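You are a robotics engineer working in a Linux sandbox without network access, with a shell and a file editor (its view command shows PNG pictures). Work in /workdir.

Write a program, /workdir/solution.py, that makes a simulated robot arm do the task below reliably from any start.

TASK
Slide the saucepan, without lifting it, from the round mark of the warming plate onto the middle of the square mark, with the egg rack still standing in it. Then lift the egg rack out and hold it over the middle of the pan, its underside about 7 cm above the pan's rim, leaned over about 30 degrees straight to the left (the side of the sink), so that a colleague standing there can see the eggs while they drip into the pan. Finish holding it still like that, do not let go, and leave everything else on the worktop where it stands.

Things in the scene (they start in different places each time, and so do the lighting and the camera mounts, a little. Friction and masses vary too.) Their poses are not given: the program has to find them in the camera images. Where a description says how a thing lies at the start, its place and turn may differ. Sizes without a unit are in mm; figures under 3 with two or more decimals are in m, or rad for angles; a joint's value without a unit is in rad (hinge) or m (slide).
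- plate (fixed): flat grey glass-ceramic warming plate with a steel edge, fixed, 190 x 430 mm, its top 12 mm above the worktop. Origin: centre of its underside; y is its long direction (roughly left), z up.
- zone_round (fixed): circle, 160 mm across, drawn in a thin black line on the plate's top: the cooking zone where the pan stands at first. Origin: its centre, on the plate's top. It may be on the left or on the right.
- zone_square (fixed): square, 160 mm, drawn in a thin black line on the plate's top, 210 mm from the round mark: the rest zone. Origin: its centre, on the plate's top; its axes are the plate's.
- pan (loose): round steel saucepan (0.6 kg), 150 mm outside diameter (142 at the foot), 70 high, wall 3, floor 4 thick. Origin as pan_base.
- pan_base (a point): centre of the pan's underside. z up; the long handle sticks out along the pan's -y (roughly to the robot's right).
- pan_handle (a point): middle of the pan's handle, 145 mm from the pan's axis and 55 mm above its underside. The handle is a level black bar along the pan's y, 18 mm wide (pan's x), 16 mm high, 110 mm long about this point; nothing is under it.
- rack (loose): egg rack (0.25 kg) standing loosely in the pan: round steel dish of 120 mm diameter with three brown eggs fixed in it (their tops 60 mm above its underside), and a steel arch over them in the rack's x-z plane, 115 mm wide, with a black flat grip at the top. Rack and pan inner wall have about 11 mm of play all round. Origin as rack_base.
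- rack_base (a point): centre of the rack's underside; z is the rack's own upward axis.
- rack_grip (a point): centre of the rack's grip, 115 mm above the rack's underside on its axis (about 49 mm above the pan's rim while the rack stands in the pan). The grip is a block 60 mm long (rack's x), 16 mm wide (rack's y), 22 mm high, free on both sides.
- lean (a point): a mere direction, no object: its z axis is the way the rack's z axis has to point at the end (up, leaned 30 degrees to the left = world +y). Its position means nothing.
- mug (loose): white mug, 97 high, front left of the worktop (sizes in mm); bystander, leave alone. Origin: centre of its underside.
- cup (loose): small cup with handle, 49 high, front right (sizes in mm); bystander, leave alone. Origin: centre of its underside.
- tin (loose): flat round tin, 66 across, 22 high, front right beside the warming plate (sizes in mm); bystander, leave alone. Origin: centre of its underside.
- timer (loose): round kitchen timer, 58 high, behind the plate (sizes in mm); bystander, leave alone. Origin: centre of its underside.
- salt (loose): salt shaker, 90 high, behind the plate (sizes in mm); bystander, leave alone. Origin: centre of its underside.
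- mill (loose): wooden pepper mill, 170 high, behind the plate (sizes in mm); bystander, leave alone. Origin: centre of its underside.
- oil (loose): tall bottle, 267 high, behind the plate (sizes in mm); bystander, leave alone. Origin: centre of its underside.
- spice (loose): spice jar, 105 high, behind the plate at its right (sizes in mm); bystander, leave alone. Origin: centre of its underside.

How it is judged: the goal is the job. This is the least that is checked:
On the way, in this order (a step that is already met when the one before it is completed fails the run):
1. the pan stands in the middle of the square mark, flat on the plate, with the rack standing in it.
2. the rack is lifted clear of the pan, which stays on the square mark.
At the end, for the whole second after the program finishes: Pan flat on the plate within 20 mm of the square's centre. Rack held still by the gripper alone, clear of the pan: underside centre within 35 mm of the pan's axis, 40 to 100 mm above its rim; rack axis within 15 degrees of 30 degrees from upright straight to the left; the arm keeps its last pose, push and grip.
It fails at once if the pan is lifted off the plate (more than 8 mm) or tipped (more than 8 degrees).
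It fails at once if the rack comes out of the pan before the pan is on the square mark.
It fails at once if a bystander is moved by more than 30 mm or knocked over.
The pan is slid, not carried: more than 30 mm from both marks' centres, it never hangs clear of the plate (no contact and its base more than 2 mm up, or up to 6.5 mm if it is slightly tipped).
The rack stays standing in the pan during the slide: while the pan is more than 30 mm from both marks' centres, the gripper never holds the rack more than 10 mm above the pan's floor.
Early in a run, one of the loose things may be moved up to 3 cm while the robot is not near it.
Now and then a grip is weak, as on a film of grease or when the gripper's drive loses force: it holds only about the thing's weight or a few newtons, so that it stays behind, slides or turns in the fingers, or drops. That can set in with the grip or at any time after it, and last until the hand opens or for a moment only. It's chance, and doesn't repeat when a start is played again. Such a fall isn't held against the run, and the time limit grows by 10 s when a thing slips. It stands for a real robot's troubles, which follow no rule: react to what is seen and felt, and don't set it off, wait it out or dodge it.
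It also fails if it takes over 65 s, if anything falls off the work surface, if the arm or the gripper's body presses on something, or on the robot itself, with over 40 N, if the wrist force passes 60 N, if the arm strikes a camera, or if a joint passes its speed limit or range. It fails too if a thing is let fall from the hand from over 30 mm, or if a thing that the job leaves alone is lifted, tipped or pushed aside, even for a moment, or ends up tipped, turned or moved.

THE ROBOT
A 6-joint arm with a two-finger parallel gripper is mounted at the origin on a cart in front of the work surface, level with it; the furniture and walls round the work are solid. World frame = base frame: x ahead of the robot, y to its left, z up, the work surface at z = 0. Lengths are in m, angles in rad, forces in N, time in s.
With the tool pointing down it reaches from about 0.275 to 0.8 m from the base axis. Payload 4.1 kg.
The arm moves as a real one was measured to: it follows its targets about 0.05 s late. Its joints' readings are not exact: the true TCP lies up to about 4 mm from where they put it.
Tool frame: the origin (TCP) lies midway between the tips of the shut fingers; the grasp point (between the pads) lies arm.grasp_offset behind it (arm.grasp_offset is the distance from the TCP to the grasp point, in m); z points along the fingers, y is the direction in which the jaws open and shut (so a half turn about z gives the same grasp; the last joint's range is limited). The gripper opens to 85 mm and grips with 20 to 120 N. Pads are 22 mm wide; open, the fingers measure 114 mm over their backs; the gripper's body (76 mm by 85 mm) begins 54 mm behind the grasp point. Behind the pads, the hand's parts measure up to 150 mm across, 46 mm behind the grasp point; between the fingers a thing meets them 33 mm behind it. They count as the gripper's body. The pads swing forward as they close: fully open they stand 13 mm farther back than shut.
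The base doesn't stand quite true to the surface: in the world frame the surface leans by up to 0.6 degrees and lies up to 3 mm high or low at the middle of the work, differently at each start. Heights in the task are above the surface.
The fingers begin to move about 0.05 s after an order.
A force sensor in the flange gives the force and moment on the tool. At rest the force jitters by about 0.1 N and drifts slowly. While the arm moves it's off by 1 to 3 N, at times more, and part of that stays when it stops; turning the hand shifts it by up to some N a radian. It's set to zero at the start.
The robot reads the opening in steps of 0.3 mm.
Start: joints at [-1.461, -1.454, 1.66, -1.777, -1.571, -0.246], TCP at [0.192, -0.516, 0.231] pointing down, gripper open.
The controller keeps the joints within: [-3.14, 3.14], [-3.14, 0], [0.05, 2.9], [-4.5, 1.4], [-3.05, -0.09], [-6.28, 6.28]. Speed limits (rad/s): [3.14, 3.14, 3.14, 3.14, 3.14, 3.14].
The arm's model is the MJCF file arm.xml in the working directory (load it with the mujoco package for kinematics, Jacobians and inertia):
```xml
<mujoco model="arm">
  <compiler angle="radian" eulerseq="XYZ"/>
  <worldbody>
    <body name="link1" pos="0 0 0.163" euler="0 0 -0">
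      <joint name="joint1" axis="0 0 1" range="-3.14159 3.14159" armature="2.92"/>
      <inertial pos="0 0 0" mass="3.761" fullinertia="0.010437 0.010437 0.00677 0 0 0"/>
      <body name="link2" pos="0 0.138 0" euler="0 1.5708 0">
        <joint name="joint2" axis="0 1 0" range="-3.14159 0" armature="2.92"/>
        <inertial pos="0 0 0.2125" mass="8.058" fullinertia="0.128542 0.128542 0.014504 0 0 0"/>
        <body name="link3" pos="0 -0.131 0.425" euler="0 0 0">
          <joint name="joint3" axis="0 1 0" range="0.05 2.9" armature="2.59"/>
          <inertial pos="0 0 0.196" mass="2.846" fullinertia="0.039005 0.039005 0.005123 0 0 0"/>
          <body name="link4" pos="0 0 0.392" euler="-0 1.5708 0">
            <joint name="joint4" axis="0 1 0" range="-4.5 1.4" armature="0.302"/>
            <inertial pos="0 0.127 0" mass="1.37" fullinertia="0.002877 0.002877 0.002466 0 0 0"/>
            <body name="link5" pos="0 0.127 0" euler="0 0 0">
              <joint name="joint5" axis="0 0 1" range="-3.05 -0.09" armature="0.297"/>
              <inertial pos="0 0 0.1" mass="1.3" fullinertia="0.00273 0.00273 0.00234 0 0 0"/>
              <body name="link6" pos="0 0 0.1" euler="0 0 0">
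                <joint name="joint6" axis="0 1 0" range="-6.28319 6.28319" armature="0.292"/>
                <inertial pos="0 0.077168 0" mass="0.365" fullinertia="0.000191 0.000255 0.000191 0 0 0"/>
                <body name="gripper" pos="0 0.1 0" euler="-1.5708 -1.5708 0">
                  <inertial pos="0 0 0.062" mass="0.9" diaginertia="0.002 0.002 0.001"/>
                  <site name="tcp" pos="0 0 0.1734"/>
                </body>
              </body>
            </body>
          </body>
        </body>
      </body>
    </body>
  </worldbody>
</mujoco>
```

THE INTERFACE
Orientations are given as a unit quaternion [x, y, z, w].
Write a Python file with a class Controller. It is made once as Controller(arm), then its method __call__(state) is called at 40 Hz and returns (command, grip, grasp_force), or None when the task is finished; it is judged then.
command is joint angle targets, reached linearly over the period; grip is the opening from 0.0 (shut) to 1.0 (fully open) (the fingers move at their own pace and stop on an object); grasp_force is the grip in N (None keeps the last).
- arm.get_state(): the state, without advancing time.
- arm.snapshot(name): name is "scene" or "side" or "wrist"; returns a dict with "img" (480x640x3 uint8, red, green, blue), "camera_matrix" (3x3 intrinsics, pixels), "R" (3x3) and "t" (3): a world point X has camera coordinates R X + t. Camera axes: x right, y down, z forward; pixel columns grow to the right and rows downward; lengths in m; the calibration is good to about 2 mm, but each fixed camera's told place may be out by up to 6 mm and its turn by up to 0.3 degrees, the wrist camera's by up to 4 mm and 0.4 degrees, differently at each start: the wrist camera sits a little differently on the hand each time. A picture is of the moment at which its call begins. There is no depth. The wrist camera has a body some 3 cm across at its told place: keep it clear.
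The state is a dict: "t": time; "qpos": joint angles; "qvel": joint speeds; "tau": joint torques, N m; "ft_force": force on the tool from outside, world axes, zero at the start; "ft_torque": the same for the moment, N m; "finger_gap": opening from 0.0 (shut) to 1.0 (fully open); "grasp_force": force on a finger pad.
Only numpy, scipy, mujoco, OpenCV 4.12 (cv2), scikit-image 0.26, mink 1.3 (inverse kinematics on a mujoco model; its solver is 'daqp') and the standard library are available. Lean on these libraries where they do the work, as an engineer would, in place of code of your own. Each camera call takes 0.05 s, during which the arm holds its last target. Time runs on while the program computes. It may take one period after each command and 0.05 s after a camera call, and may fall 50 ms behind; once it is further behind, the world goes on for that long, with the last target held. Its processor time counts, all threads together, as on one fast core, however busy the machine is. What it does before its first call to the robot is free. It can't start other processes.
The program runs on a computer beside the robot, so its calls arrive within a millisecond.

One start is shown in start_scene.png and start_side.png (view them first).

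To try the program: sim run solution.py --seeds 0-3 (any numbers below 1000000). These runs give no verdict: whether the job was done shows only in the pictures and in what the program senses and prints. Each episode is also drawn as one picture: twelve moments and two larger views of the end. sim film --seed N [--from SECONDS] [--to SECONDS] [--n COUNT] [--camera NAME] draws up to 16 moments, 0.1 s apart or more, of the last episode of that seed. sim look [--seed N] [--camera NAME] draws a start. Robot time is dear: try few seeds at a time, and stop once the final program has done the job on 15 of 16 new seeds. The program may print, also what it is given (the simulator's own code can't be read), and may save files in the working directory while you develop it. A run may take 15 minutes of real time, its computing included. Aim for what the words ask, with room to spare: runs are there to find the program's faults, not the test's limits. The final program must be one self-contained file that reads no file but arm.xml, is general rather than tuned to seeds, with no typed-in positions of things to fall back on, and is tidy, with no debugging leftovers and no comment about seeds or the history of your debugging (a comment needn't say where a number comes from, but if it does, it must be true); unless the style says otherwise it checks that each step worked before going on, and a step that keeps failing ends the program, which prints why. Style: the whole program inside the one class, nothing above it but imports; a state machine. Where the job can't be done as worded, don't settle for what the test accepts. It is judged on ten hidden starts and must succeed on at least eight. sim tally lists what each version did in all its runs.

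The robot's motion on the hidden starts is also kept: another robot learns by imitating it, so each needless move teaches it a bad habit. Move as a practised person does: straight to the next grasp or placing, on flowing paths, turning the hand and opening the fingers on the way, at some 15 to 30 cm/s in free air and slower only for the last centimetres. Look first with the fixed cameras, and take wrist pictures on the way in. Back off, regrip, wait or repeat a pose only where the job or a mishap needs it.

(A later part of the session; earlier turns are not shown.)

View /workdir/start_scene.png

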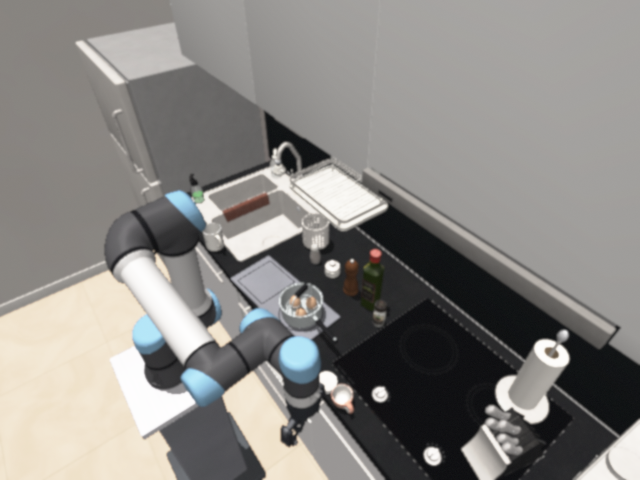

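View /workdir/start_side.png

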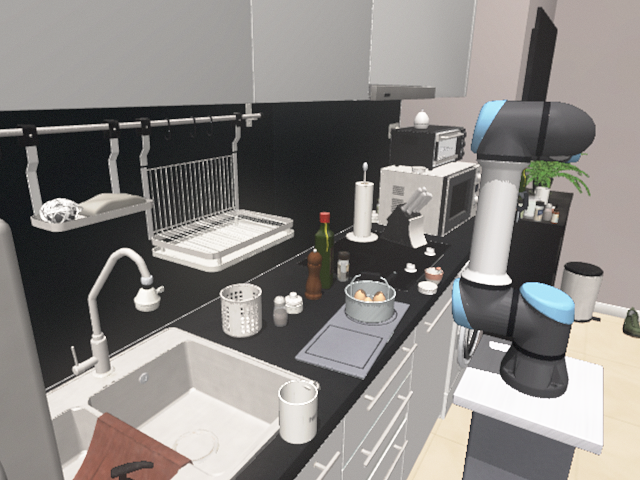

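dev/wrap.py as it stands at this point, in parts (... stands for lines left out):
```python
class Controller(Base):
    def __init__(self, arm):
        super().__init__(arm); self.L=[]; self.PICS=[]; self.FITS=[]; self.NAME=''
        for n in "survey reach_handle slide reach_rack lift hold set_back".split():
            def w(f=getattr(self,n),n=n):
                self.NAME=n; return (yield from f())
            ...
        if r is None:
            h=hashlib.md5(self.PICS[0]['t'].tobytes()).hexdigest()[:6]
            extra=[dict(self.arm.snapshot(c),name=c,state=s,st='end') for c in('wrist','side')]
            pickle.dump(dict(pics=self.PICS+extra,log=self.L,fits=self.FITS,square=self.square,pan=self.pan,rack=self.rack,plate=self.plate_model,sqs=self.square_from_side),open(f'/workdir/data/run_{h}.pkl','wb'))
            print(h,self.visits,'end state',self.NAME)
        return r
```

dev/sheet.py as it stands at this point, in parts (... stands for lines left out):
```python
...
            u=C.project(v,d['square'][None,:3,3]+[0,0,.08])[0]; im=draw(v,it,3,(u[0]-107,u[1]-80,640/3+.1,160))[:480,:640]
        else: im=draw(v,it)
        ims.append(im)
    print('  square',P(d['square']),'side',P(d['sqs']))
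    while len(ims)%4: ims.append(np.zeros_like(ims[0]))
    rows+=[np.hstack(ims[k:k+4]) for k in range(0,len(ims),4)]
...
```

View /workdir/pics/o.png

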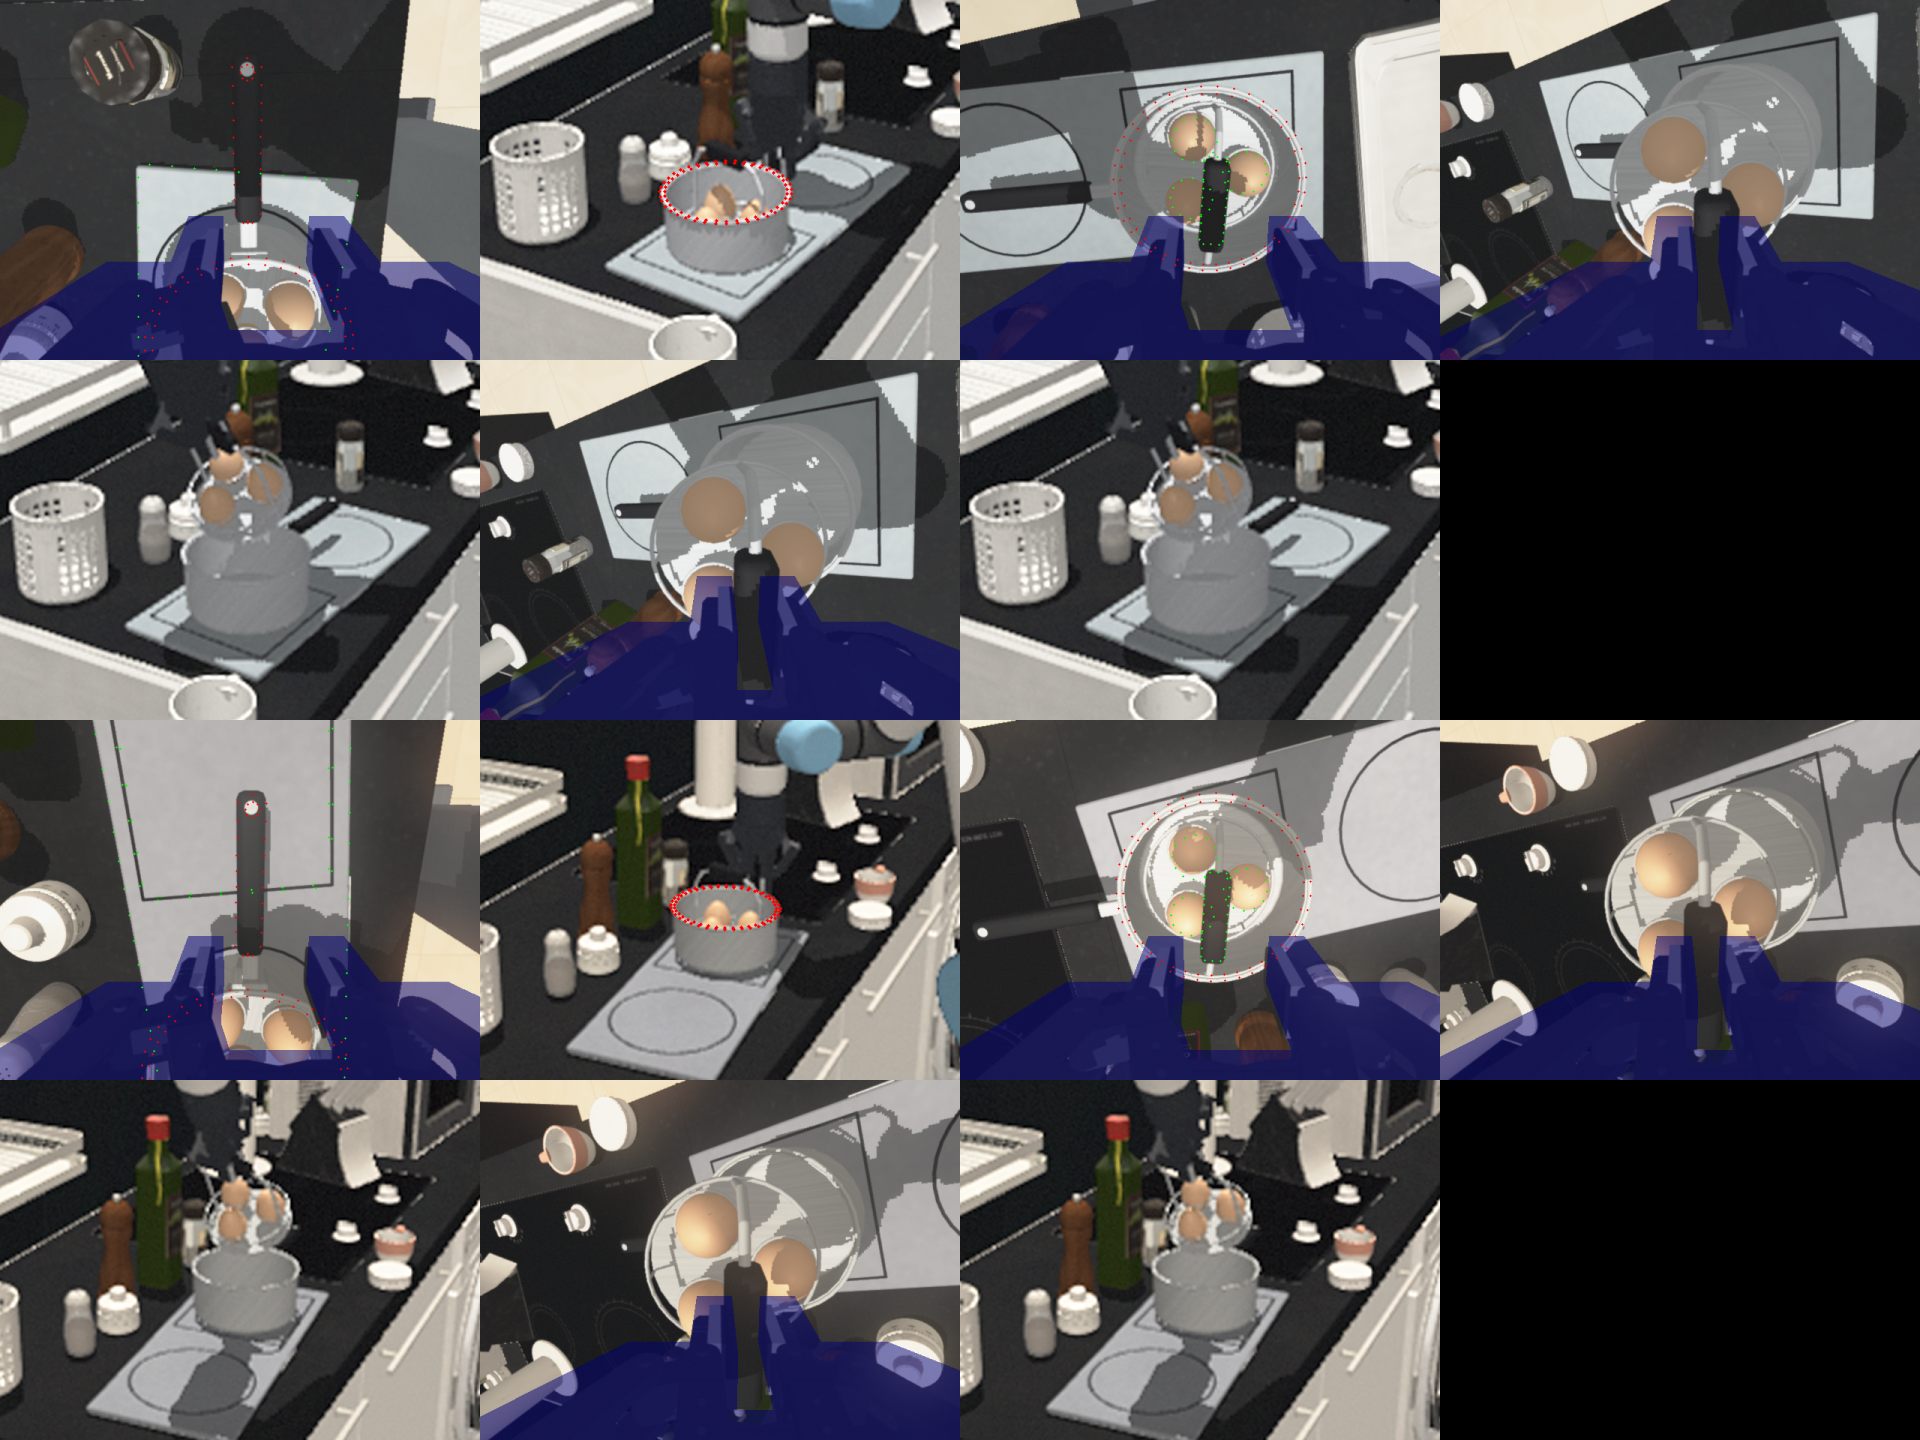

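```bash
cd /workdir; export OMP_NUM_THREADS=1 OPENBLAS_NUM_THREADS=1; python dev/show.py 97d729 3.35 3.75 1; cat > dev/t4.py <<'E'
from off import *
from scipy.spatial.transform import Rotation as Rot
ims=[]
for h in sys.argv[1:]:
    d=pickle.load(open(f'data/run_{h}.pkl','rb'))
    v=look(d['pics'][4]); sq,s=C.fit(v,d['plate'],d['square'],(.012,.012,0),(0,0,.02),.002); p,s2=C.fit(v,C.pan_model,d['pan'],(.012,.012,0),(0,0,.05),.002)
    print(h,P(sq),s,P(p),s2,(p-sq)[:2,3])
    ims.append(draw(v,[(d['plate'],sq),(C.pan_model,p)]))
    v=look(d['pics'][5]); T=C.tcp(d['pics'][5]['state']['qpos']); N=np.diag([-1,1,-1,1.]); N[2,3]=C.rack_reach
    t=time.time(); r,s=C.fit(v,C.rack_model,T@N,(.008,.004,.016),(0,.2,0),.004); D=np.linalg.inv(T@N)@r
    print(s,D[:3,3],(D@[0,0,.115,1])[:3]-[0,0,.115],Rot.from_matrix(D[:3,:3]).as_rotvec(degrees=True),time.time()-t)
    ims.append(draw(v,[(C.rack_model,T@N),(C.rack_model,r)],2,(200,100,320,240)))
save('pics/o.png',np.vstack([np.hstack(ims[:2]),np.hstack(ims[2:])]))
E
python dev/t4.py 97d729 9bbd68
```

View /workdir/pics/o.png

```text
3.350 slide        [ 0.4816 -0.1766  0.0514] yaw -90 ln 0 v 0.00 [ 1.5 -1.6  1.3] [-0.25 -0.04  0.08] gap 17.2 F 42.9
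3.375 slide        [ 0.4816 -0.1766  0.0514] yaw -90 ln 0 v 0.00 [ 1.1 -2.6  0.8] [-0.44  0.    0.07] gap 17.2 F 42.9
3.400 slide        [ 0.4816 -0.1764  0.0514] yaw -90 ln 0 v 0.01 [ 1.1 -2.6  1. ] [-0.47 -0.    0.06] gap 17.2 F 42.9
3.425 slide        [ 0.4817 -0.1761  0.0514] yaw -90 ln 0 v 0.01 [ 0.9 -2.8  1.4] [-0.49  0.06  0.07] gap 17.2 F 42.9
3.450 slide        [ 0.4817 -0.1755  0.0514] yaw -90 ln 0 v 0.02 [ 0.9 -2.8  1.4] [-0.54  0.02  0.04] gap 17.2 F 42.9
3.475 slide        [ 0.4818 -0.1748  0.0514] yaw -90 ln 0 v 0.03 [ 1.2 -2.8  0.3] [-0.54 -0.01  0.06] gap 17.2 F 40.5
3.500 slide        [ 0.4818 -0.1737  0.0513] yaw -90 ln 0 v 0.04 [ 1.4 -2.7  0.4] [-0.58 -0.03  0.05] gap 17.5 F 24.9
3.525 slide        [ 0.4819 -0.1724  0.0513] yaw -90 ln 0 v 0.05 [ 1.7 -2.8  0.1] [-0.53 -0.05  0.02] gap 17.5 F 20.8
3.550 slide        [ 0.4821 -0.1709  0.0513] yaw -91 ln 0 v 0.06 [ 1.4 -3.1 -0.1] [-0.51 -0.04  0.04] gap 17.5 F 19.3
3.575 slide        [ 0.4822 -0.169   0.0513] yaw -91 ln 0 v 0.08 [ 1.2 -3.  -0. ] [-0.48 -0.01  0.03] gap 17.5 F 18.8
3.600 slide        [ 0.4823 -0.1668  0.0512] yaw -91 ln 0 v 0.09 [ 0.7 -2.9 -0.7] [-0.5  -0.01  0.04] gap 17.5 F 18.5
3.625 slide        [ 0.4825 -0.1643  0.0512] yaw -91 ln 0 v 0.10 [ 0.9 -3.2 -0.6] [-0.5   0.    0.04] gap 17.5 F 18.4
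3.650 slide        [ 0.4828 -0.1616  0.0512] yaw -91 ln 0 v 0.11 [ 0.8 -2.7 -0.2] [-0.48 -0.    0.03] gap 17.5 F 18.4
3.675 slide        [ 0.483  -0.1586  0.0511] yaw -91 ln 0 v 0.12 [ 0.7 -2.7 -0. ] [-0.49 -0.01  0.04] gap 17.5 F 18.4
3.700 slide        [ 0.4834 -0.1555  0.0512] yaw -91 ln 0 v 0.13 [ 0.1 -3.9  3.4] [-0.76  0.18  0.01] gap 17.2 F 43.4
3.725 slide        [ 0.4837 -0.1519  0.0512] yaw -91 ln 0 v 0.14 [ 0.7 -3.5  1.9] [-0.61 -0.03  0.01] gap 17.2 F 43.1
3.750 slide        [ 0.484  -0.1482  0.0512] yaw -91 ln 0 v 0.15 [ 1.3 -3.   1.7] [-0.56  0.01  0.03] gap 17.2 F 43.1
97d729 (0.5148 0.1474  -4.8) 0.44678557 (0.5167 0.1369  -5.9) 0.3997302 [ 0.0019 -0.0105]
0.54986256 [-0.0057  0.      0.0145] [-0.0039  0.      0.0145] [ 0.      0.8801 -0.    ] 0.04734539985656738
9bbd68 (0.5217 -0.1390   5.7) 0.4213998 (0.5247 -0.1399   1.1) 0.41592467 [ 0.0029 -0.0009]
0.53271765 [-0.0102 -0.004   0.018 ] [-0.0075 -0.004   0.018 ] [ 0.      1.3202 -0.    ] 0.03654217720031738
```

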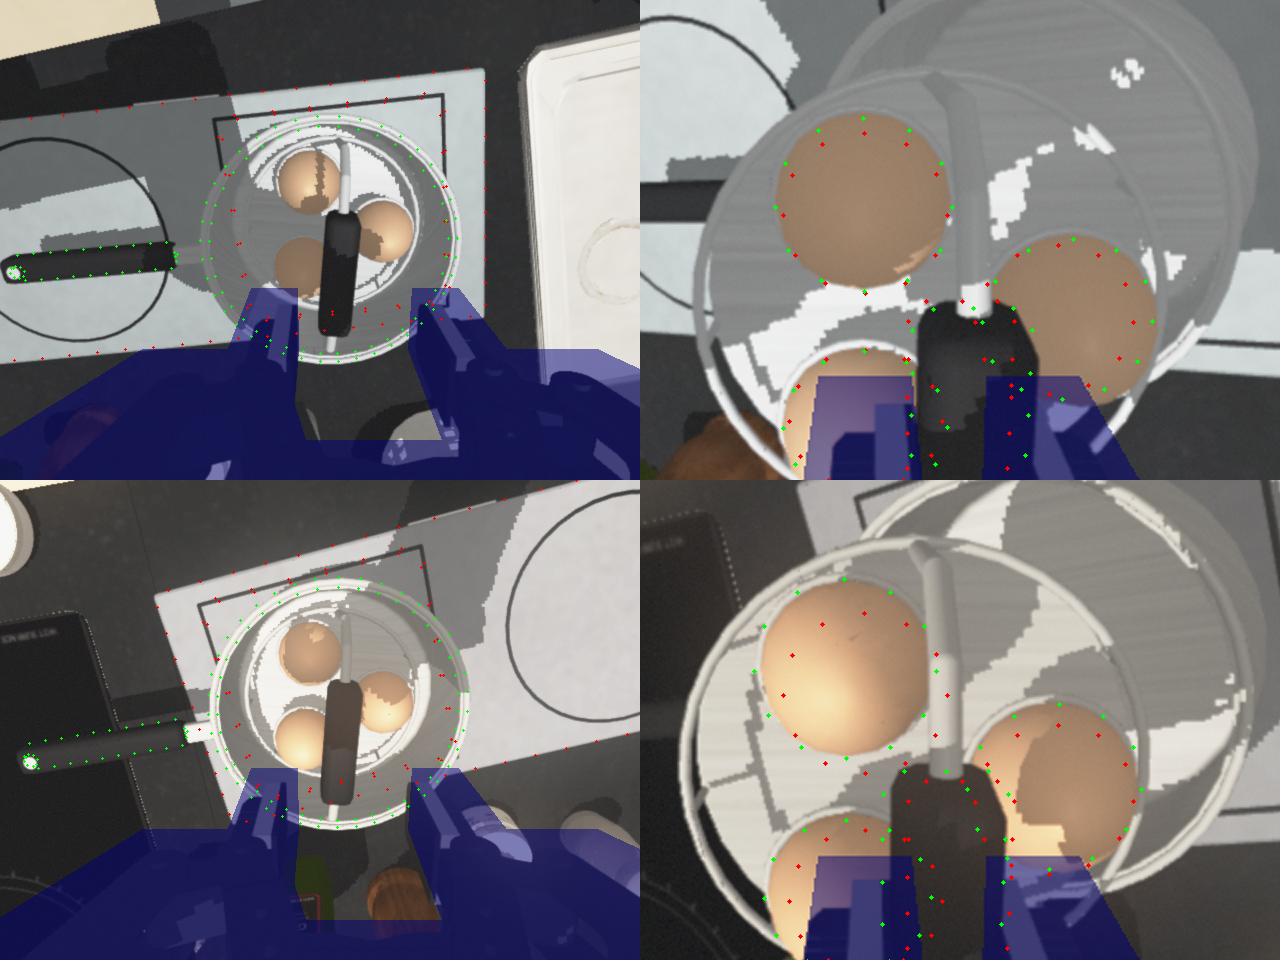

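```bash
cd /workdir; export OMP_NUM_THREADS=1 OPENBLAS_NUM_THREADS=1; cat > dev/t5.py <<'E'
from off import *
def eggs(v,T):
    out=[]
    for a in np.radians([90,210,330]):
        best=None
        for r in np.arange(.018,.024,.0005):
            m=C.disc(np.zeros(3),r,36,layer=1)
            p,s=C.fit(v,m,T@C.pose([.031*np.cos(a),.031*np.sin(a),.036]),(.008,.008,0),(0,0,0),.002)
            if best is None or s>best[0]: best=(s,r,(np.linalg.inv(T)@p)[:2,3])
        out.append(best)
    print('   r',[round(o[1]*1e3,1) for o in out],'d01 d02 d12',[round(1e3*np.linalg.norm(out[i][2]-out[j][2]),1) for i,j in((0,1),(0,2),(1,2))],np.array([o[2] for o in out]).ravel())
for h in ('97d729','9bbd68'):
    d=pickle.load(open(f'data/run_{h}.pkl','rb'))
    v=look(d['pics'][4]); eggs(v,d['rack'])
    v=look(d['pics'][5]); T=C.tcp(d['pics'][5]['state']['qpos']); N=np.diag([-1,1,-1,1.]); N[2,3]=C.rack_reach; eggs(v,T@N)
for f,g in (('3b702e',(.565,-.116,4.5)),('97d729',(.4836,-.053,-8)),('9bbd68',(.506,.067,-11))):
    d=pickle.load(open(f'data/hover_{f}.pkl','rb'))['pics']
    for i in (9,10,11): eggs(look(d[i]),C.pose([g[0],g[1],.016],np.radians(g[2])))
E
python dev/t5.py
```

```text
   r [np.float64(20.5), np.float64(20.5), np.float64(18.0)] d01 d02 d12 [np.float64(59.8), np.float64(61.5), np.float64(55.9)] [ 0.0005  0.034  -0.0298 -0.0175  0.0258 -0.022 ]
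   r [np.float64(22.0), np.float64(21.0), np.float64(18.0)] d01 d02 d12 [np.float64(60.0), np.float64(58.4), np.float64(54.2)] [ 0.0005  0.0355 -0.0303 -0.016   0.0238 -0.018 ]
   r [np.float64(20.5), np.float64(20.5), np.float64(21.0)] d01 d02 d12 [np.float64(59.1), np.float64(59.0), np.float64(58.7)] [-0.0025  0.033  -0.0323 -0.018   0.0263 -0.0185]
   r [np.float64(21.5), np.float64(20.5), np.float64(20.5)] d01 d02 d12 [np.float64(59.3), np.float64(58.5), np.float64(57.2)] [-0.0025  0.0305 -0.0328 -0.0205  0.0243 -0.0215]
   r [np.float64(19.5), np.float64(19.5), np.float64(20.5)] d01 d02 d12 [np.float64(59.7), np.float64(59.9), np.float64(58.2)] [ 0.001   0.0365 -0.0283 -0.0155  0.0298 -0.016 ]
   r [np.float64(20.0), np.float64(18.0), np.float64(20.5)] d01 d02 d12 [np.float64(61.0), np.float64(58.7), np.float64(58.3)] [-0.001   0.033  -0.0293 -0.021   0.0288 -0.0175]
   r [np.float64(20.5), np.float64(20.0), np.float64(21.0)] d01 d02 d12 [np.float64(57.3), np.float64(58.2), np.float64(58.7)] [-0.0015  0.0335 -0.0303 -0.016   0.0283 -0.0165]
   r [np.float64(22.5), np.float64(20.5), np.float64(21.0)] d01 d02 d12 [np.float64(58.7), np.float64(57.9), np.float64(59.2)] [ 0.0005  0.033  -0.0303 -0.017   0.0288 -0.0175]
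   r [np.float64(20.5), np.float64(20.5), np.float64(21.0)] d01 d02 d12 [np.float64(60.0), np.float64(59.7), np.float64(58.2)] [ 0.0005  0.034  -0.0293 -0.018   0.0288 -0.0185]
   r [np.float64(21.0), np.float64(20.5), np.float64(18.0)] d01 d02 d12 [np.float64(59.6), np.float64(59.9), np.float64(54.8)] [ 0.001   0.034  -0.0298 -0.017   0.0248 -0.021 ]
   r [np.float64(22.0), np.float64(20.5), np.float64(21.0)] d01 d02 d12 [np.float64(58.3), np.float64(58.1), np.float64(58.7)] [ 0.001   0.033  -0.0298 -0.0165  0.0288 -0.018 ]
   r [np.float64(20.5), np.float64(20.0), np.float64(21.0)] d01 d02 d12 [np.float64(58.9), np.float64(59.2), np.float64(58.7)] [ 0.      0.033  -0.0303 -0.0175  0.0283 -0.019 ]
   r [np.float64(21.0), np.float64(20.0), np.float64(21.0)] d01 d02 d12 [np.float64(58.5), np.float64(59.0), np.float64(58.2)] [ 0.      0.033  -0.0303 -0.017   0.0278 -0.019 ]
```

```bash
cd /workdir; python - <<'E'
s=open('solution.py').read()
tail=s[s.index("    def look(self, camera):"):]
head='''import itertools

import cv2
import mink
import mujoco
import numpy as np
from scipy.signal.windows import tukey
from scipy.spatial.transform import Rotation


class Controller:
    """Slides the saucepan onto the square mark, then holds its egg rack leaned over it.

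    A state machine: each state is a generator that yields once per control period and
    returns the name of the next state.

        survey -> reach_handle -> grip_handle -> slide
               -> reach_rack -> grip_rack -> lift -> done

    A slipped handle is gripped again (through relocate if it has left the fingers). A slipped
    rack goes through set_back to reach_rack. A state entered too often ends the program.

    Things are found by fitting edge models to the pictures; their poses are 4x4 matrices.
    The hand's frame is where the rack's frame is when the hand holds the rack. Motion is
    planned in that frame's coordinates (x, y, z, yaw, tilt about x, tilt about y).
    """

    DT = 0.025
    TRIES = 5

    # The things (m); heights are in each thing's own frame.
    PLATE_TOP = 0.012
    PLATE_HALF = (0.095, 0.215)
    SQUARE_HALF = 0.080
    MARK_SPACING = 0.210
    PAN_FLOOR = 0.004
    RIM_HEIGHT = 0.070
    RIM_RADII = (0.0725, 0.078)
    HANDLE_SPAN = (0.098, 0.207)
    HANDLE_HEIGHT = 0.055
    HANDLE_WIDTH = 0.018
    RIVET_AT = 0.198
    DISH_RADIUS = 0.060
    GRIP_HEIGHT = 0.115
    GRIP_WIDTH = 0.016
    GRIP_LENGTH = 0.060
    EGG_CIRCLE = 0.034
    EGG_RADIUS = 0.0207
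    EGG_HEIGHT = 0.036

    # The job (m, rad).
    HOLD_ABOVE_RIM = 0.070
    LEAN = np.radians(30)
    CENTRED = 0.005  # the slide is over once the pan is this near the square's centre
    STILL_CENTRED = 0.012  # found farther off than this later on, it is slid again
    SLIP = 0.005

    # The hand (m, N, m/s, rad/s).
    FULL_OPENING = 0.085
    HANDLE_OPENING = 0.042
    RACK_OPENING = 0.050
    HANDLE_GRASP_AT = 0.125  # from the pan's axis: near the pan, away from the jars
    HOVER = 0.080  # the last, straight part of a reach; the wrist picture is taken at its top
    GRIP_FORCE = 45.0
    BEARING_FORCE = 2.0
    BUMP_FORCE = 18.0
    SPEED = 0.28
    SLIDE_SPEED = 0.17
    TURN_SPEED = 2.0

    def __init__(self, arm):
        cv2.setNumThreads(1)
        self.arm = arm
        self.kinematics = mink.Configuration(mujoco.MjModel.from_xml_path("arm.xml"))
        self.tcp_task = mink.FrameTask("tcp", "site", position_cost=1.0, orientation_cost=1.0)
        self.tool_in_hand = (self.pose([0, 0, self.GRIP_HEIGHT - arm.grasp_offset])
                             @ np.diag([-1.0, 1.0, -1.0, 1.0]))
        self.rim_model = self.model_rim()
        self.rivet_model = self.model_rivet()
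        self.pan_model = np.vstack([self.rim_model, self.model_handle(), self.rivet_model])
        self.rack_model = self.model_rack()
        self.plate_model = None

        self.sensed = self.joints = self.hand = self.tare = None
        self.plan = np.zeros((0, 6))
        self.opening = self.FULL_OPENING
        self.plate = self.square = self.pan = self.rack = self.rack_as_gripped = None
        self.rack_fell = False
        self.visits = {}
        self.machine = self.run()

    def __call__(self, state):
        self.sensed = state
        if self.hand is None:
            self.joints = state["qpos"]
            self.hand = self.coordinates(self.sensed_hand())
        try:
            next(self.machine)
        except StopIteration:
            return None
        if len(self.plan):
            self.hand, self.plan = self.hand + self.plan[0], self.plan[1:]
        self.joints = self.solve_joints()
        return self.joints, self.opening / self.FULL_OPENING, self.GRIP_FORCE

    # ------------------------------------------------------------------ states

    def run(self):
        state = "survey"
        while state != "done":
            self.visits[state] = self.visits.get(state, 0) + 1
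            if self.visits[state] > self.TRIES:
                print(f"giving up after {self.TRIES} tries at '{state}'")
                return
            state = yield from getattr(self, state)()

    def retry(self, state, why):
        """Come to rest, say what went wrong and name the state that deals with it."""
        print(f"{self.sensed['t']:.1f} s: {why}")
        yield from self.stop()
        return state

    def survey(self):
        """Find the pan, the rack and the square mark with the fixed cameras."""
        scene, side = self.look("scene"), self.look("side")
        pans = self.find_pan([scene, side])
        if pans is None:
            return (yield from self.retry("survey", "the pan was not found"))
        if not self.find_plate([scene, side], pans[0]):
            return (yield from self.retry("survey", "the square mark was not found"))
        self.pan = pans[0]
        self.rack, _ = self.find_standing_rack(scene)
        self.update_pan(self.mean_pose(pans))
        return "reach_handle"

    def relocate(self):
        """Find the pan on the plate with the side camera, which the arm does not block."""
        found, score = self.fit(self.look("side"), self.rim_model, self.plate, 0.004, (0.06, 0.17, 0))
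        if score < 0.1:
            return (yield from self.retry("relocate", "the pan was not found on the plate"))
        self.update_pan(self.pose(found[:3, 3], self.yaw(self.pan)))
        return "reach_handle"

    def reach_handle(self):
        """Reach round the pan's handle, steered by a wrist picture taken on the way in."""
        self.opening = self.HANDLE_OPENING
        yield from self.approach(self.handle_grasp())
        view = self.look("wrist")
        pan = self.find_pan_by_handle(view, 0.044, 0.15)
        if pan is None:
            yield from self.stop()
            pan = self.find_pan_by_handle(view, 0.06, 0.7)
        if pan is None:
            return (yield from self.retry("relocate", "the handle is not where it was expected"))
        self.update_pan(pan)
        self.update_square(view)
        if not (yield from self.move_in(self.handle_grasp())):
            return (yield from self.retry("reach_handle", "the hand met something at the handle"))
        return "grip_handle"

    def grip_handle(self):
        if (yield from self.shut_on(self.HANDLE_WIDTH)):
            return "slide"
        state = "grip_handle" if self.has(self.HANDLE_WIDTH) else "relocate"
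        yield from self.release(self.HANDLE_OPENING)
        return (yield from self.retry(state, "no firm grip on the handle"))

    def slide(self):
        """Slide the pan onto the square, bearing lightly on the plate, and see that it followed."""
        before = self.find_pan_in_hand()
        if before is not None:
            self.update_pan(self.sensed_hand() @ before)
            # The handle must not end up pointing at the things behind the plate.
            target = self.pose(self.square[:3, 3], min(self.yaw(self.pan), self.yaw(self.square)))
            yield from self.slide_hand(target @ np.linalg.inv(before))
        after = self.find_pan_in_hand() if self.has(self.HANDLE_WIDTH) else None
        yield from self.release(self.HANDLE_OPENING)
        if after is None:
            return (yield from self.retry("relocate", "the handle has slid away in the fingers"))
        self.update_pan(self.sensed_hand() @ after)
        if self.pan_error() < self.CENTRED:
            return "reach_rack"
        self.move_to(self.handle_grasp(), 0.5)
        yield from self.finish_moving()
        return (yield from self.retry("grip_handle", f"the handle slipped; {self.pan_report()}"))

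    def reach_rack(self):
        """Reach round the rack's grip, steered by a wrist picture that also checks the pan."""
        self.opening = self.HANDLE_OPENING
        yield from self.approach(self.rack_grasp(), self.RACK_OPENING)
        view = self.look("wrist")
        pan, score = self.fit(view, self.pan_model, self.pan, 0.004, (0.024, 0.024, 0), (0, 0, 0.1))
        if score < 0.15:
            return (yield from self.retry("relocate", "the pan is not where it was left"))
        self.pan = pan
        rack, score = self.find_standing_rack(view)
        if self.rack_fell:
            yield from self.stop()
            rack, score = self.find_fallen_rack(view, rack, score)
        if score < 0.3:
            return (yield from self.retry("reach_rack", "the rack was not found in the pan"))
        self.rack = rack
        if self.update_square(view) and self.pan_error() > self.STILL_CENTRED:
            return (yield from self.retry("reach_handle", self.pan_report()))
        if not (yield from self.move_in(self.rack_grasp())):
            return (yield from self.retry("reach_rack", "the hand met something at the rack"))
        return "grip_rack"

    def grip_rack(self):
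        if (yield from self.shut_on(self.GRIP_WIDTH)):
            return "lift"
        state = "grip_rack" if self.has(self.GRIP_WIDTH) else "reach_rack"
        yield from self.release(self.RACK_OPENING)
        return (yield from self.retry(state, "no firm grip on the rack"))

    def lift(self):
        """Raise the rack, lean it about the centre of its underside, and see that it sits firm."""
        self.rack_as_gripped = self.find_rack_in_hand(np.eye(4))
        if self.rack_as_gripped is None:
            yield from self.release(self.RACK_OPENING)
            return (yield from self.retry("reach_rack", "the rack does not sit right in the hand"))
        place = self.pan[:3, 3] + [0, 0, self.RIM_HEIGHT + self.HOLD_ABOVE_RIM]
        shift = np.r_[place, self.hand[3], -self.LEAN, 0] - self.hand
        self.add_stroke(shift * [0, 0, 1, 0, 0, 0], 1.3)
        self.add_stroke(shift * [1, 1, 0, 0, 0, 0], 0.8, delay=0.2)
        self.add_stroke(shift * [0, 0, 0, 1, 1, 1], 1.15, delay=0.55)
        self.add_stroke(np.zeros(6), 0.15, delay=len(self.plan) * self.DT)
        while len(self.plan) and self.holds(self.GRIP_WIDTH):
            yield
        if self.holds(self.GRIP_WIDTH):
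            slip = self.rack_slip()
            yield
            if slip is not None and self.slip_size(slip) < self.SLIP and self.holds(self.GRIP_WIDTH):
                return "done"
        return (yield from self.retry("set_back", "the rack slipped"))

    def set_back(self):
        """Stand the rack in the pan again, as it now sits in the fingers, unless it has fallen."""
        self.rack = self.pose(self.pan[:3, 3] + [0, 0, self.PAN_FLOOR], self.hand[3])
        self.rack_fell = True
        for clearance in (0.035, 0.006):
            slip = self.rack_slip() if self.has(self.GRIP_WIDTH) else np.eye(4)
            if not self.has(self.GRIP_WIDTH):
                break
            if slip is None:
                slip = self.pose([0, 0, -0.02])
            target = self.pose([0, 0, clearance]) @ self.rack @ np.linalg.inv(slip)
            shift = self.coordinates(target) - self.hand
            if shift[2] < 0:
                tilt = np.linalg.norm(shift[4:])
                self.add_stroke(shift * [1, 1, 0, 1, 1, 1], 0.35 + tilt)
                self.add_stroke(shift * [0, 0, 1, 0, 0, 0], 0.45 - shift[2] / 0.15, delay=0.7 * tilt)
                self.tare = self.sensed["ft_force"]
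                while len(self.plan) and self.has(self.GRIP_WIDTH) and not self.bumped():
                    yield
                yield from self.stop()
        yield from self.release(self.RACK_OPENING)
        return "reach_rack"

    # ------------------------------------------------------------------ grasping

    def handle_grasp(self):
        """The hand's pose on the handle, with the camera over the handle's free end."""
        height = self.HANDLE_HEIGHT + 0.003 - self.GRIP_HEIGHT
        return self.pan @ self.pose([0, -self.HANDLE_GRASP_AT, height], np.pi / 2)

    def rack_grasp(self):
        """The hand's pose on the rack's grip, with the camera on the robot's side."""
        return self.rack @ self.rack_half_turn()

    def rack_half_turn(self):
        return self.pose([0, 0, 0], 0.0 if self.rack[0, 0] > 0 else np.pi)

    def approach(self, grasp, opening=None):
        """Plan an arc over to a grasp and down onto it; follow it to where the descent begins."""
        above = grasp @ self.pose([0, 0, self.HOVER])
        shift = self.coordinates(above) - self.hand
        rise, across = shift * [0, 0, 1, 0, 0, 0], shift * [1, 1, 0, 1, 1, 1]
        duration = 0.5 + max(np.linalg.norm(shift[:2]) / self.SPEED, abs(shift[3]) / self.TURN_SPEED,
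                             np.linalg.norm(shift[4:]))
        if shift[2] > 0:
            self.add_stroke(rise, 0.4 + shift[2] / 0.25, ramp=0.4)
            self.add_stroke(across, duration, delay=0.3, ramp=0.5)
        else:
            self.add_stroke(across, duration, ramp=0.5)
            self.add_stroke(rise, min(duration, 1.4), delay=max(duration - 1.4, 0))
        arrival = len(self.plan) * self.DT
        self.move_to(grasp, 0.95, delay=arrival - 0.3, ramp=0.3)
        yield from self.wait(arrival / 2)
        self.opening = opening or self.opening
        yield from self.wait(arrival / 2 - 0.1)

    def move_in(self, grasp):
        """Steer the descent onto a corrected grasp; False if the hand meets something."""
        shift = self.coordinates(grasp) - self.goal()
        if len(self.plan) and np.linalg.norm(shift[:3]) < 0.016 and abs(shift[3]) < 0.2:
            self.add_stroke(shift, 0.45)
        else:
            self.brake()
            shift = self.coordinates(grasp @ self.pose([0, 0, 0.7 * self.HOVER])) - self.goal()
            duration = 0.4 + max(np.linalg.norm(shift[:3]) / 0.12, np.linalg.norm(shift[3:]))
            self.add_stroke(shift, duration)
            self.move_to(grasp, 0.8, delay=duration - 0.3)
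        self.tare = self.sensed["ft_force"]
        while len(self.plan) * self.DT > 0.1:
            if self.bumped():
                self.plan = self.plan[:0]
                self.hand = self.coordinates(self.sensed_hand())
                return False
            yield
        return True

    def shut_on(self, width):
        """Shut the fingers; True if they hold something of this width firmly."""
        duration = 0.25 + (self.opening - width) / 0.13
        self.opening = 0.0
        free = [self.sensed["ft_force"]]
        for _ in range(round(duration / self.DT)):
            yield
            if self.gap() > width + 0.008:
                free.append(self.sensed["ft_force"])
            if self.holds(width):
                break
        self.tare = np.mean(free[-4:], axis=0)
        return self.holds(width)

    def release(self, opening):
        self.opening = opening
        for _ in range(round(0.6 / self.DT)):
            yield
            if self.gap() > self.HANDLE_WIDTH + 0.008:
                return

    def slide_hand(self, target):
        """Move level to `target`, giving way up and down; stop early if the grip gives way."""
        shift = (self.coordinates(target) - self.hand) * [1, 1, 0, 1, 0, 0]
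        self.add_stroke(shift, 0.55 + np.linalg.norm(shift[:2]) / self.SLIDE_SPEED, ramp=0.55)
        lowest, highest = self.hand[2] - 0.005, self.hand[2] + 0.005
        while len(self.plan) and self.holds(self.HANDLE_WIDTH) and not self.bumped():
            excess = self.sensed["ft_force"][2] - self.tare[2] - self.BEARING_FORCE
            self.hand[2] = np.clip(self.hand[2] + 0.0005 * excess * self.DT, lowest, highest)
            yield
        yield from self.stop()

    def gap(self):
        return self.sensed["finger_gap"] * self.FULL_OPENING

    def has(self, width):
        return abs(self.gap() - width) < 0.006

    def holds(self, width):
        return self.has(width) and self.sensed["grasp_force"] > 0.6 * self.GRIP_FORCE

    def bumped(self):
        return np.linalg.norm(self.sensed["ft_force"] - self.tare) > self.BUMP_FORCE

    # ------------------------------------------------------------------ motion

    def add_stroke(self, shift, duration, delay=0.0, ramp=np.inf):
        """Lay a smooth displacement of the hand over the steps already planned."""
        count, first = round(duration / self.DT), round(delay / self.DT)
        speed = tukey(count + 2, min(1.0, 2 * ramp / duration))[1:-1]
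        self.plan = np.pad(self.plan, ((0, max(0, first + count - len(self.plan))), (0, 0)))
        self.plan[first:first + count] += np.outer(speed / speed.sum(), shift)

    def move_to(self, pose, duration, **timing):
        self.add_stroke(self.coordinates(pose) - self.goal(), duration, **timing)

    def goal(self):
        return self.hand + self.plan.sum(axis=0)

    def brake(self):
        steps = self.plan[:6]
        self.plan = steps * np.linspace(1, 0, len(steps) + 2)[1:-1, None]

    def stop(self):
        self.brake()
        yield from self.finish_moving()
        yield from self.wait(0.05)

    def finish_moving(self):
        while len(self.plan):
            yield

    def wait(self, duration):
        for _ in range(round(duration / self.DT)):
            yield

    def sensed_tool(self):
        self.kinematics.update(self.sensed["qpos"])
        return self.kinematics.get_transform_frame_to_world("tcp", "site").as_matrix()

    def sensed_hand(self):
        return self.sensed_tool() @ np.linalg.inv(self.tool_in_hand)

    def solve_joints(self):
        tool = self.pose(self.hand[:3], self.hand[3], self.hand[4:]) @ self.tool_in_hand
        self.tcp_task.set_target(mink.SE3.from_matrix(tool))
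        self.kinematics.update(self.joints)
        for _ in range(2):
            step = mink.solve_ik(self.kinematics, [self.tcp_task], 1.0, "daqp", damping=1e-6)
            self.kinematics.integrate_inplace(step, 1.0)
        return self.kinematics.q

    @staticmethod
    def pose(place, yaw=0.0, tilt=(0.0, 0.0)):
        matrix = np.eye(4)
        matrix[:3, :3] = (Rotation.from_rotvec([*tilt, 0]) * Rotation.from_rotvec([0, 0, yaw])).as_matrix()
        matrix[:3, 3] = place
        return matrix

    def coordinates(self, pose):
        tilt, _ = Rotation.align_vectors(pose[:3, 2], [0, 0, 1])
        return np.r_[pose[:3, 3], self.yaw(tilt.as_matrix().T @ pose[:3, :3]), tilt.as_rotvec()[:2]]

    @staticmethod
    def yaw(pose):
        return np.arctan2(pose[1, 0], pose[0, 0])

    def mean_pose(self, poses):
        mean = np.mean(poses, axis=0)
        return self.pose(mean[:3, 3], self.yaw(mean))

    # ------------------------------------------------------------------ finding things

    def find_pan(self, views):
        """The pan's pose as each view sees it: a bright rim round something egg-coloured."""
        x, y = np.meshgrid(np.arange(0.28, 0.8, 0.004), np.arange(-0.6, 0.6, 0.004))
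        places = np.c_[x.ravel(), y.ravel(), np.full(x.size, self.PLATE_TOP)]
        near_eggs = np.ones(x.size, bool)
        for view in views:
            eggs = cv2.dilate(view["layers"][1], np.ones((21, 21), np.uint8))
            pixels = self.project(view, places + [0, 0, self.RIM_HEIGHT]).round().astype(int)
            near_eggs &= eggs[pixels[:, 1].clip(0, 479), pixels[:, 0].clip(0, 639)] > 0.4
        if not near_eggs.any():
            return None
        total = np.zeros(x.shape)
        for view in views:
            scores = np.zeros(x.size)
            scores[near_eggs] = self.match(view, self.rim_model, [np.eye(3)], places[near_eggs], 0.004)[0]
            total += cv2.dilate(scores.reshape(x.shape), np.ones((7, 7), np.uint8))
        rough = self.pose(places[total.ravel() == total.max()].mean(axis=0))
        rims = [self.fit(view, self.rim_model, rough, 0.004, (0.024, 0.024, 0)) for view in views]
        if min(score for _, score in rims) < 0.12:
            return None
        turned, _ = self.best(self.fit(views[0], self.pan_model, self.pose(rims[0][0][:3, 3], yaw),
                                       0.004, (0.008, 0.008, 0), (0, 0, 0.05))
                              for yaw in np.linspace(-0.6, 0.6, 13))
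        return [self.pose(rim[:3, 3], self.yaw(turned)) for rim, _ in rims]

    def find_plate(self, views, pan):
        """Find the plate under the pan, with its square to the left or right; True if found."""
        options = []
        for side in (1, -1):
            model = self.model_plate(side)
            about_round_mark = self.shifted(model, [0, side * self.MARK_SPACING, 0])
            mark, score = self.fit(views[0], about_round_mark, self.pose(pan[:3, 3]),
                                   0.008, (0.048, 0.048, 0), (0, 0, 0.3))
            options.append((model, side, mark @ self.pose([0, side * self.MARK_SPACING, 0]), score))
        self.plate_model, side, rough, _ = self.best(options)
        fits = [self.fit(view, self.plate_model, rough, 0.004, (0.028, 0.028, 0), (0, 0, 0.02))
                for view in views]
        self.square = self.mean_pose([square for square, _ in fits])
        self.plate = self.square @ self.pose([0, -side * self.MARK_SPACING / 2, 0])
        return min(score for _, score in fits) > 0.2

    def update_square(self, view):
        """Measure the square again in a wrist picture, so that it shares the pan's camera error."""
        square, score = self.fit(view, self.plate_model, self.square, 0.003, (0.018, 0.018, 0))
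        if score > 0.06:
            self.square = square
        return score > 0.06

    def update_pan(self, pan):
        self.rack = pan @ np.linalg.inv(self.pan) @ self.rack
        self.pan = pan

    def pan_error(self):
        return np.linalg.norm((self.pan - self.square)[:2, 3])

    def pan_report(self):
        return f"the pan is {1000 * self.pan_error():.0f} mm from the square's centre"

    def find_pan_by_handle(self, view, span, turn):
        """The pan's pose in a wrist picture, or None unless the handle's rivet bears it out."""
        pan, score = self.fit(view, self.pan_model, self.pan, 0.004, (span, span, 0), (0, 0, turn))
        _, rivet_score = self.fit(view, self.rivet_model, pan, 0.001, (0.003, 0.003, 0))
        return pan if score > 0.15 and rivet_score > 0.45 else None

    def find_pan_in_hand(self):
        """The pan's pose in the hand's frame, from where the gripped handle's rivet is, or None."""
        hand = self.sensed_hand()
        expected = hand @ np.linalg.inv(self.handle_grasp()) @ self.pan
        pan, score = self.fit(self.look("wrist"), self.rivet_model, expected, 0.002, (0.01, 0.05, 0))
        return np.linalg.inv(hand) @ pan if score > 0.45 else None

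    def find_standing_rack(self, view):
        standing = self.pan @ self.pose([0, 0, self.PAN_FLOOR])
        return self.fit(view, self.rack_model, standing, 0.005, (0.015, 0.015, 0), (0, 0, np.pi))

    def find_fallen_rack(self, view, standing, standing_score):
        """A fallen rack may lean in the pan, one edge on its floor: try that against standing."""
        options = []
        for tilt, heading in itertools.product((0.2, 0.4, 0.6), np.arange(12) * np.pi / 6):
            place = self.pan[:3, 3] + [0, 0, self.PAN_FLOOR + self.DISH_RADIUS * np.sin(tilt)]
            guess = self.pose(place, self.yaw(self.rack), tilt * np.array([np.cos(heading), np.sin(heading)]))
            options.append(self.fit(view, self.rack_model, guess, 0.006, (0.036, 0.036, 0), (0, 0, 0.5),
                                    finest=0.006))
        options.sort(key=lambda option: -option[1])
        leaning, score = self.best(self.fit(view, self.rack_model, guess, 0.004, (0.008, 0.008, 0.012),
                                            (0.12, 0.12, 0.06)) for guess, _ in options[:3])
        if leaning[2, 2] < np.cos(0.15) and score > standing_score + 0.05:
            return leaning, score
        return standing, standing_score

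    def find_rack_in_hand(self, expected):
        """The rack's pose in the hand's frame, or None. It can slide and turn between the pads."""
        hand = self.sensed_hand()
        rack, score = self.fit(self.look("wrist"), self.rack_model, hand @ expected,
                               0.004, (0.03, 0.004, 0.03), (0, 0.3, 0))
        return np.linalg.inv(hand) @ rack if score > 0.2 else None

    def rack_slip(self):
        """How the rack has moved in the hand's frame since it was gripped, or None if it is gone."""
        now = self.find_rack_in_hand(self.rack_as_gripped)
        return None if now is None else now @ np.linalg.inv(self.rack_as_gripped)

    def slip_size(self, slip):
        eggs = np.array([0, 0, self.EGG_HEIGHT, 1])
        return np.linalg.norm(slip @ eggs - eggs)

'''
s=head+tail
s=s.replace("tcp = self.tcp(self.sensed[\"qpos\"])","tool = self.sensed_tool()").replace("corners @ tcp[:3, :3].T + tcp[:3, 3]","corners @ tool[:3, :3].T + tool[:3, 3]")
s=s.replace("self.find_rack_in_hand(np.eye(4))","self.find_rack_in_hand(self.rack_half_turn())")
a=s.index("    def fit(self, view"); b=s.index("    @staticmethod\n    def smoothed")
s=s[:a]+'''    @staticmethod
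    def best(options):
        return max(options, key=lambda option: option[-1])

    def fit(self, view, model, pose, step, span, turn=(0, 0, 0), finest=0.0007):
        """The best pose of a model near `pose`, and its score.

        The search covers +-span along and +-turn about the pose's own axes on a grid of
        `step` (m), and then ever finer grids round the best pose.
        """
        pivot = np.average(model[:, :3], axis=0, weights=model[:, 9])
        model = self.shifted(model, -pivot)
        frame, place = pose[:3, :3], pose[:3, :3] @ pivot + pose[:3, 3]
        lever = np.linalg.norm(model[:, :3], axis=1).max()
        limits = np.r_[span, np.multiply(turn, lever)]
        counts = np.ceil(limits / step - 1e-9)
        while True:
            axes = [np.arange(-count, count + 1) * step for count in counts]
            shifts = np.stack(np.meshgrid(*axes[:3]), axis=-1).reshape(-1, 3)
            turns = np.stack(np.meshgrid(*axes[3:]), axis=-1).reshape(-1, 3) / lever
            places = place + shifts @ frame.T
            frames = frame @ Rotation.from_rotvec(turns).as_matrix()
            scores = self.match(view, model, frames, places, step)
            i, j = np.unravel_index(scores.argmax(), scores.shape)
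            frame, place = frames[i], places[j]
            if step <= finest:
                return np.block([[frame, (place - frame @ pivot)[:, None]], [0, 0, 0, 1]]), scores[i, j]
            step, counts = step / 2, (limits > 0) * (3 if np.count_nonzero(limits) <= 3 else 2)

    def match(self, view, model, frames, places, step):
        """Mean contrast (-1 to 1) across a model's edges for each frame and place; hidden ones count 0."""
        lens, offset = view["projection"][:, :3], view["projection"][:, 3]
        origins = (places @ lens.T + offset).T.astype(np.float32)
        pixel = origins[2].mean() / view["camera_matrix"][0, 0]
        reach = max(step, 1.5 * pixel, 0.002)
        weights = (model[:, 9] / model[:, 9].sum()).astype(np.float32)
        scores = np.zeros((len(frames), len(places)), np.float32)
        for layer in np.unique(model[:, 8]).astype(int):
            rows = model[:, 8] == layer
            points, normals, widths = model[rows, :3], model[rows, 3:6], model[rows, 6:8]
            probes = np.vstack([points + normals * np.minimum(reach, widths[:, :1]),
                                points - normals * np.minimum(reach, widths[:, 1:])])
            image = self.smoothed(view, layer, max(1, round(0.3 * reach / pixel)))
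            for i, frame in enumerate(frames):
                rays = origins[:, :, None] + (lens @ frame @ probes.T).astype(np.float32)[:, None]
                values = cv2.remap(image, rays[0] / rays[2], rays[1] / rays[2], cv2.INTER_LINEAR,
                                   borderValue=np.nan)
                contrast = cv2.patchNaNs(values[:, :len(points)] - values[:, len(points):], 0)
                scores[i] += contrast / (np.abs(contrast) + 0.3) @ weights[rows]
        return scores

'''+s[b:]
s=s.replace('''    def disc(self,''','''    @staticmethod
    def shifted(model, shift):
        return np.c_[model[:, :3] + shift, model[:, 3:]]

    def disc(self,''')
s=s.replace('''        """The black bar, the steel stub at its root and the bright rivet near its end."""''','''        """The black bar and the steel stub at its root."""''')
a=s.index("        rivet = self.disc("); b=s.index("    def model_rack")
s=s[:a]+'''        return np.vstack([bar, stub])

    def model_rivet(self):
        """The bright spot near the handle's free end."""
        return self.disc(np.array([0, -self.RIVET_AT, self.HANDLE_HEIGHT + 0.009]), 0.0043, 12,
                         light=0.004, dark=0.004, weight=1.5)

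'''+s[b:]
open('solution.py','w').write(s)
w=open('dev/wrap.py').read()
w=w.replace("survey reach_handle slide reach_rack lift hold set_back","survey relocate reach_handle grip_handle slide reach_rack grip_rack lift set_back").replace(",sqs=self.square_from_side","")
open('dev/wrap.py','w').write(w)
w=open('dev/sheet.py').read().replace(",'side',P(d['sqs'])","")
open('dev/sheet.py','w').write(w)
E
cat > dev/t6.py <<'E'
from off import *
from scipy.spatial.transform import Rotation as Rot
of=C.fit
def fit(*a,**k):
    t=time.time(); r=of(*a,**k); 
    if not 'finest' in k: print('      fit',len(a[1]),P(r[0]),round(float(r[1]),3),'%.0f ms'%(1e3*(time.time()-t)))
    return r
for h in ('97d729','9bbd68'):
    d=pickle.load(open(f'data/run_{h}.pkl','rb')); p=d['pics']; C.fit=of
    vs=[look(p[0]),look(p[1])]; pans=C.find_pan(vs); print(*map(P,pans),C.find_plate(vs,pans[0]),P(C.square)); C.pan=pans[0]; C.fit=fit
    C.rack,_=C.find_standing_rack(vs[0]); v=look(p[2]); C.find_pan_by_handle(v,.044,.15); C.update_square(v)
    C.fit(look(p[3]),C.rim_model,C.plate,.004,(.06,.17,0)); C.fit(look(p[6]),C.rim_model,C.plate,.004,(.06,.17,0))
    v=look(p[4]); C.pan,_=C.fit(v,C.pan_model,d['pan'],.004,(.024,.024,0),(0,0,.1)); r=C.find_standing_rack(v); C.update_square(v); t=time.time(); f=C.find_fallen_rack(v,*r); print('fallen',time.time()-t)
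    look(p[5]); D=C.find_rack_in_hand(np.eye(4)); print(D[:3,3],Rot.from_matrix(D[:3,:3]).as_rotvec(degrees=True))
E
OMP_NUM_THREADS=1 python dev/t6.py
```

```text
(0.4825 -0.0460  -1.2) (0.4770 -0.0415  -1.2) True (0.5072 0.1577  -5.8)
      fit 62 (0.4805 -0.0463  -9.6) 0.518 36 ms
      fit 117 (0.4820 -0.0520  -0.3) 0.232 79 ms
      fit 12 (0.4820 -0.0540  -0.3) 0.776 1 ms
      fit 104 (0.5104 0.1483  -5.8) 0.105 3 ms
      fit 80 (0.5049 0.1504  -5.8) 0.309 63 ms
      fit 80 (0.5030 0.1511  -5.8) 0.115 21 ms
      fit 117 (0.5166 0.1364  -5.9) 0.355 32 ms
      fit 62 (0.5134 0.1416 -14.3) 0.602 43 ms
      fit 104 (0.5152 0.1475  -5.8) 0.272 4 ms
      fit 62 (0.5096 0.1410 -15.1) 0.643 360 ms
      fit 62 (0.5094 0.1411 -15.3) 0.643 377 ms
      fit 62 (0.5098 0.1414 -15.1) 0.644 365 ms
fallen 1.5342011451721191
      fit 62 (0.5144 0.1427 -12.9) 0.322 58 ms
[-0.0023  0.0015  0.0028] [-0.      1.2563 -0.    ]
(0.5040 0.0760   0.7) (0.5015 0.0705   0.7) True (0.5195 -0.1310   5.2)
      fit 62 (0.5055 0.0744 -11.9) 0.544 38 ms
      fit 117 (0.5075 0.0766   0.1) 0.251 58 ms
      fit 12 (0.5080 0.0746   0.1) 0.75 3 ms
      fit 104 (0.5241 -0.1314   5.2) 0.285 7 ms
      fit 80 (0.5216 -0.1374   5.2) 0.208 17 ms
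      fit 80 (0.5209 -0.1354   5.2) 0.258 20 ms
      fit 117 (0.5246 -0.1398   1.1) 0.378 31 ms
      fit 62 (0.5250 -0.1412 -12.5) 0.548 46 ms
      fit 104 (0.5214 -0.1395   5.2) 0.299 7 ms
      fit 62 (0.5215 -0.1423 -12.6) 0.609 369 ms
      fit 62 (0.5216 -0.1419 -12.3) 0.609 379 ms
      fit 62 (0.5215 -0.1422 -12.4) 0.609 366 ms
fallen 1.5487167835235596
      fit 62 (0.5208 -0.1418  -9.7) 0.328 75 ms
[-0.0035 -0.0025 -0.001 ] [ 0.  0. -0.]
```

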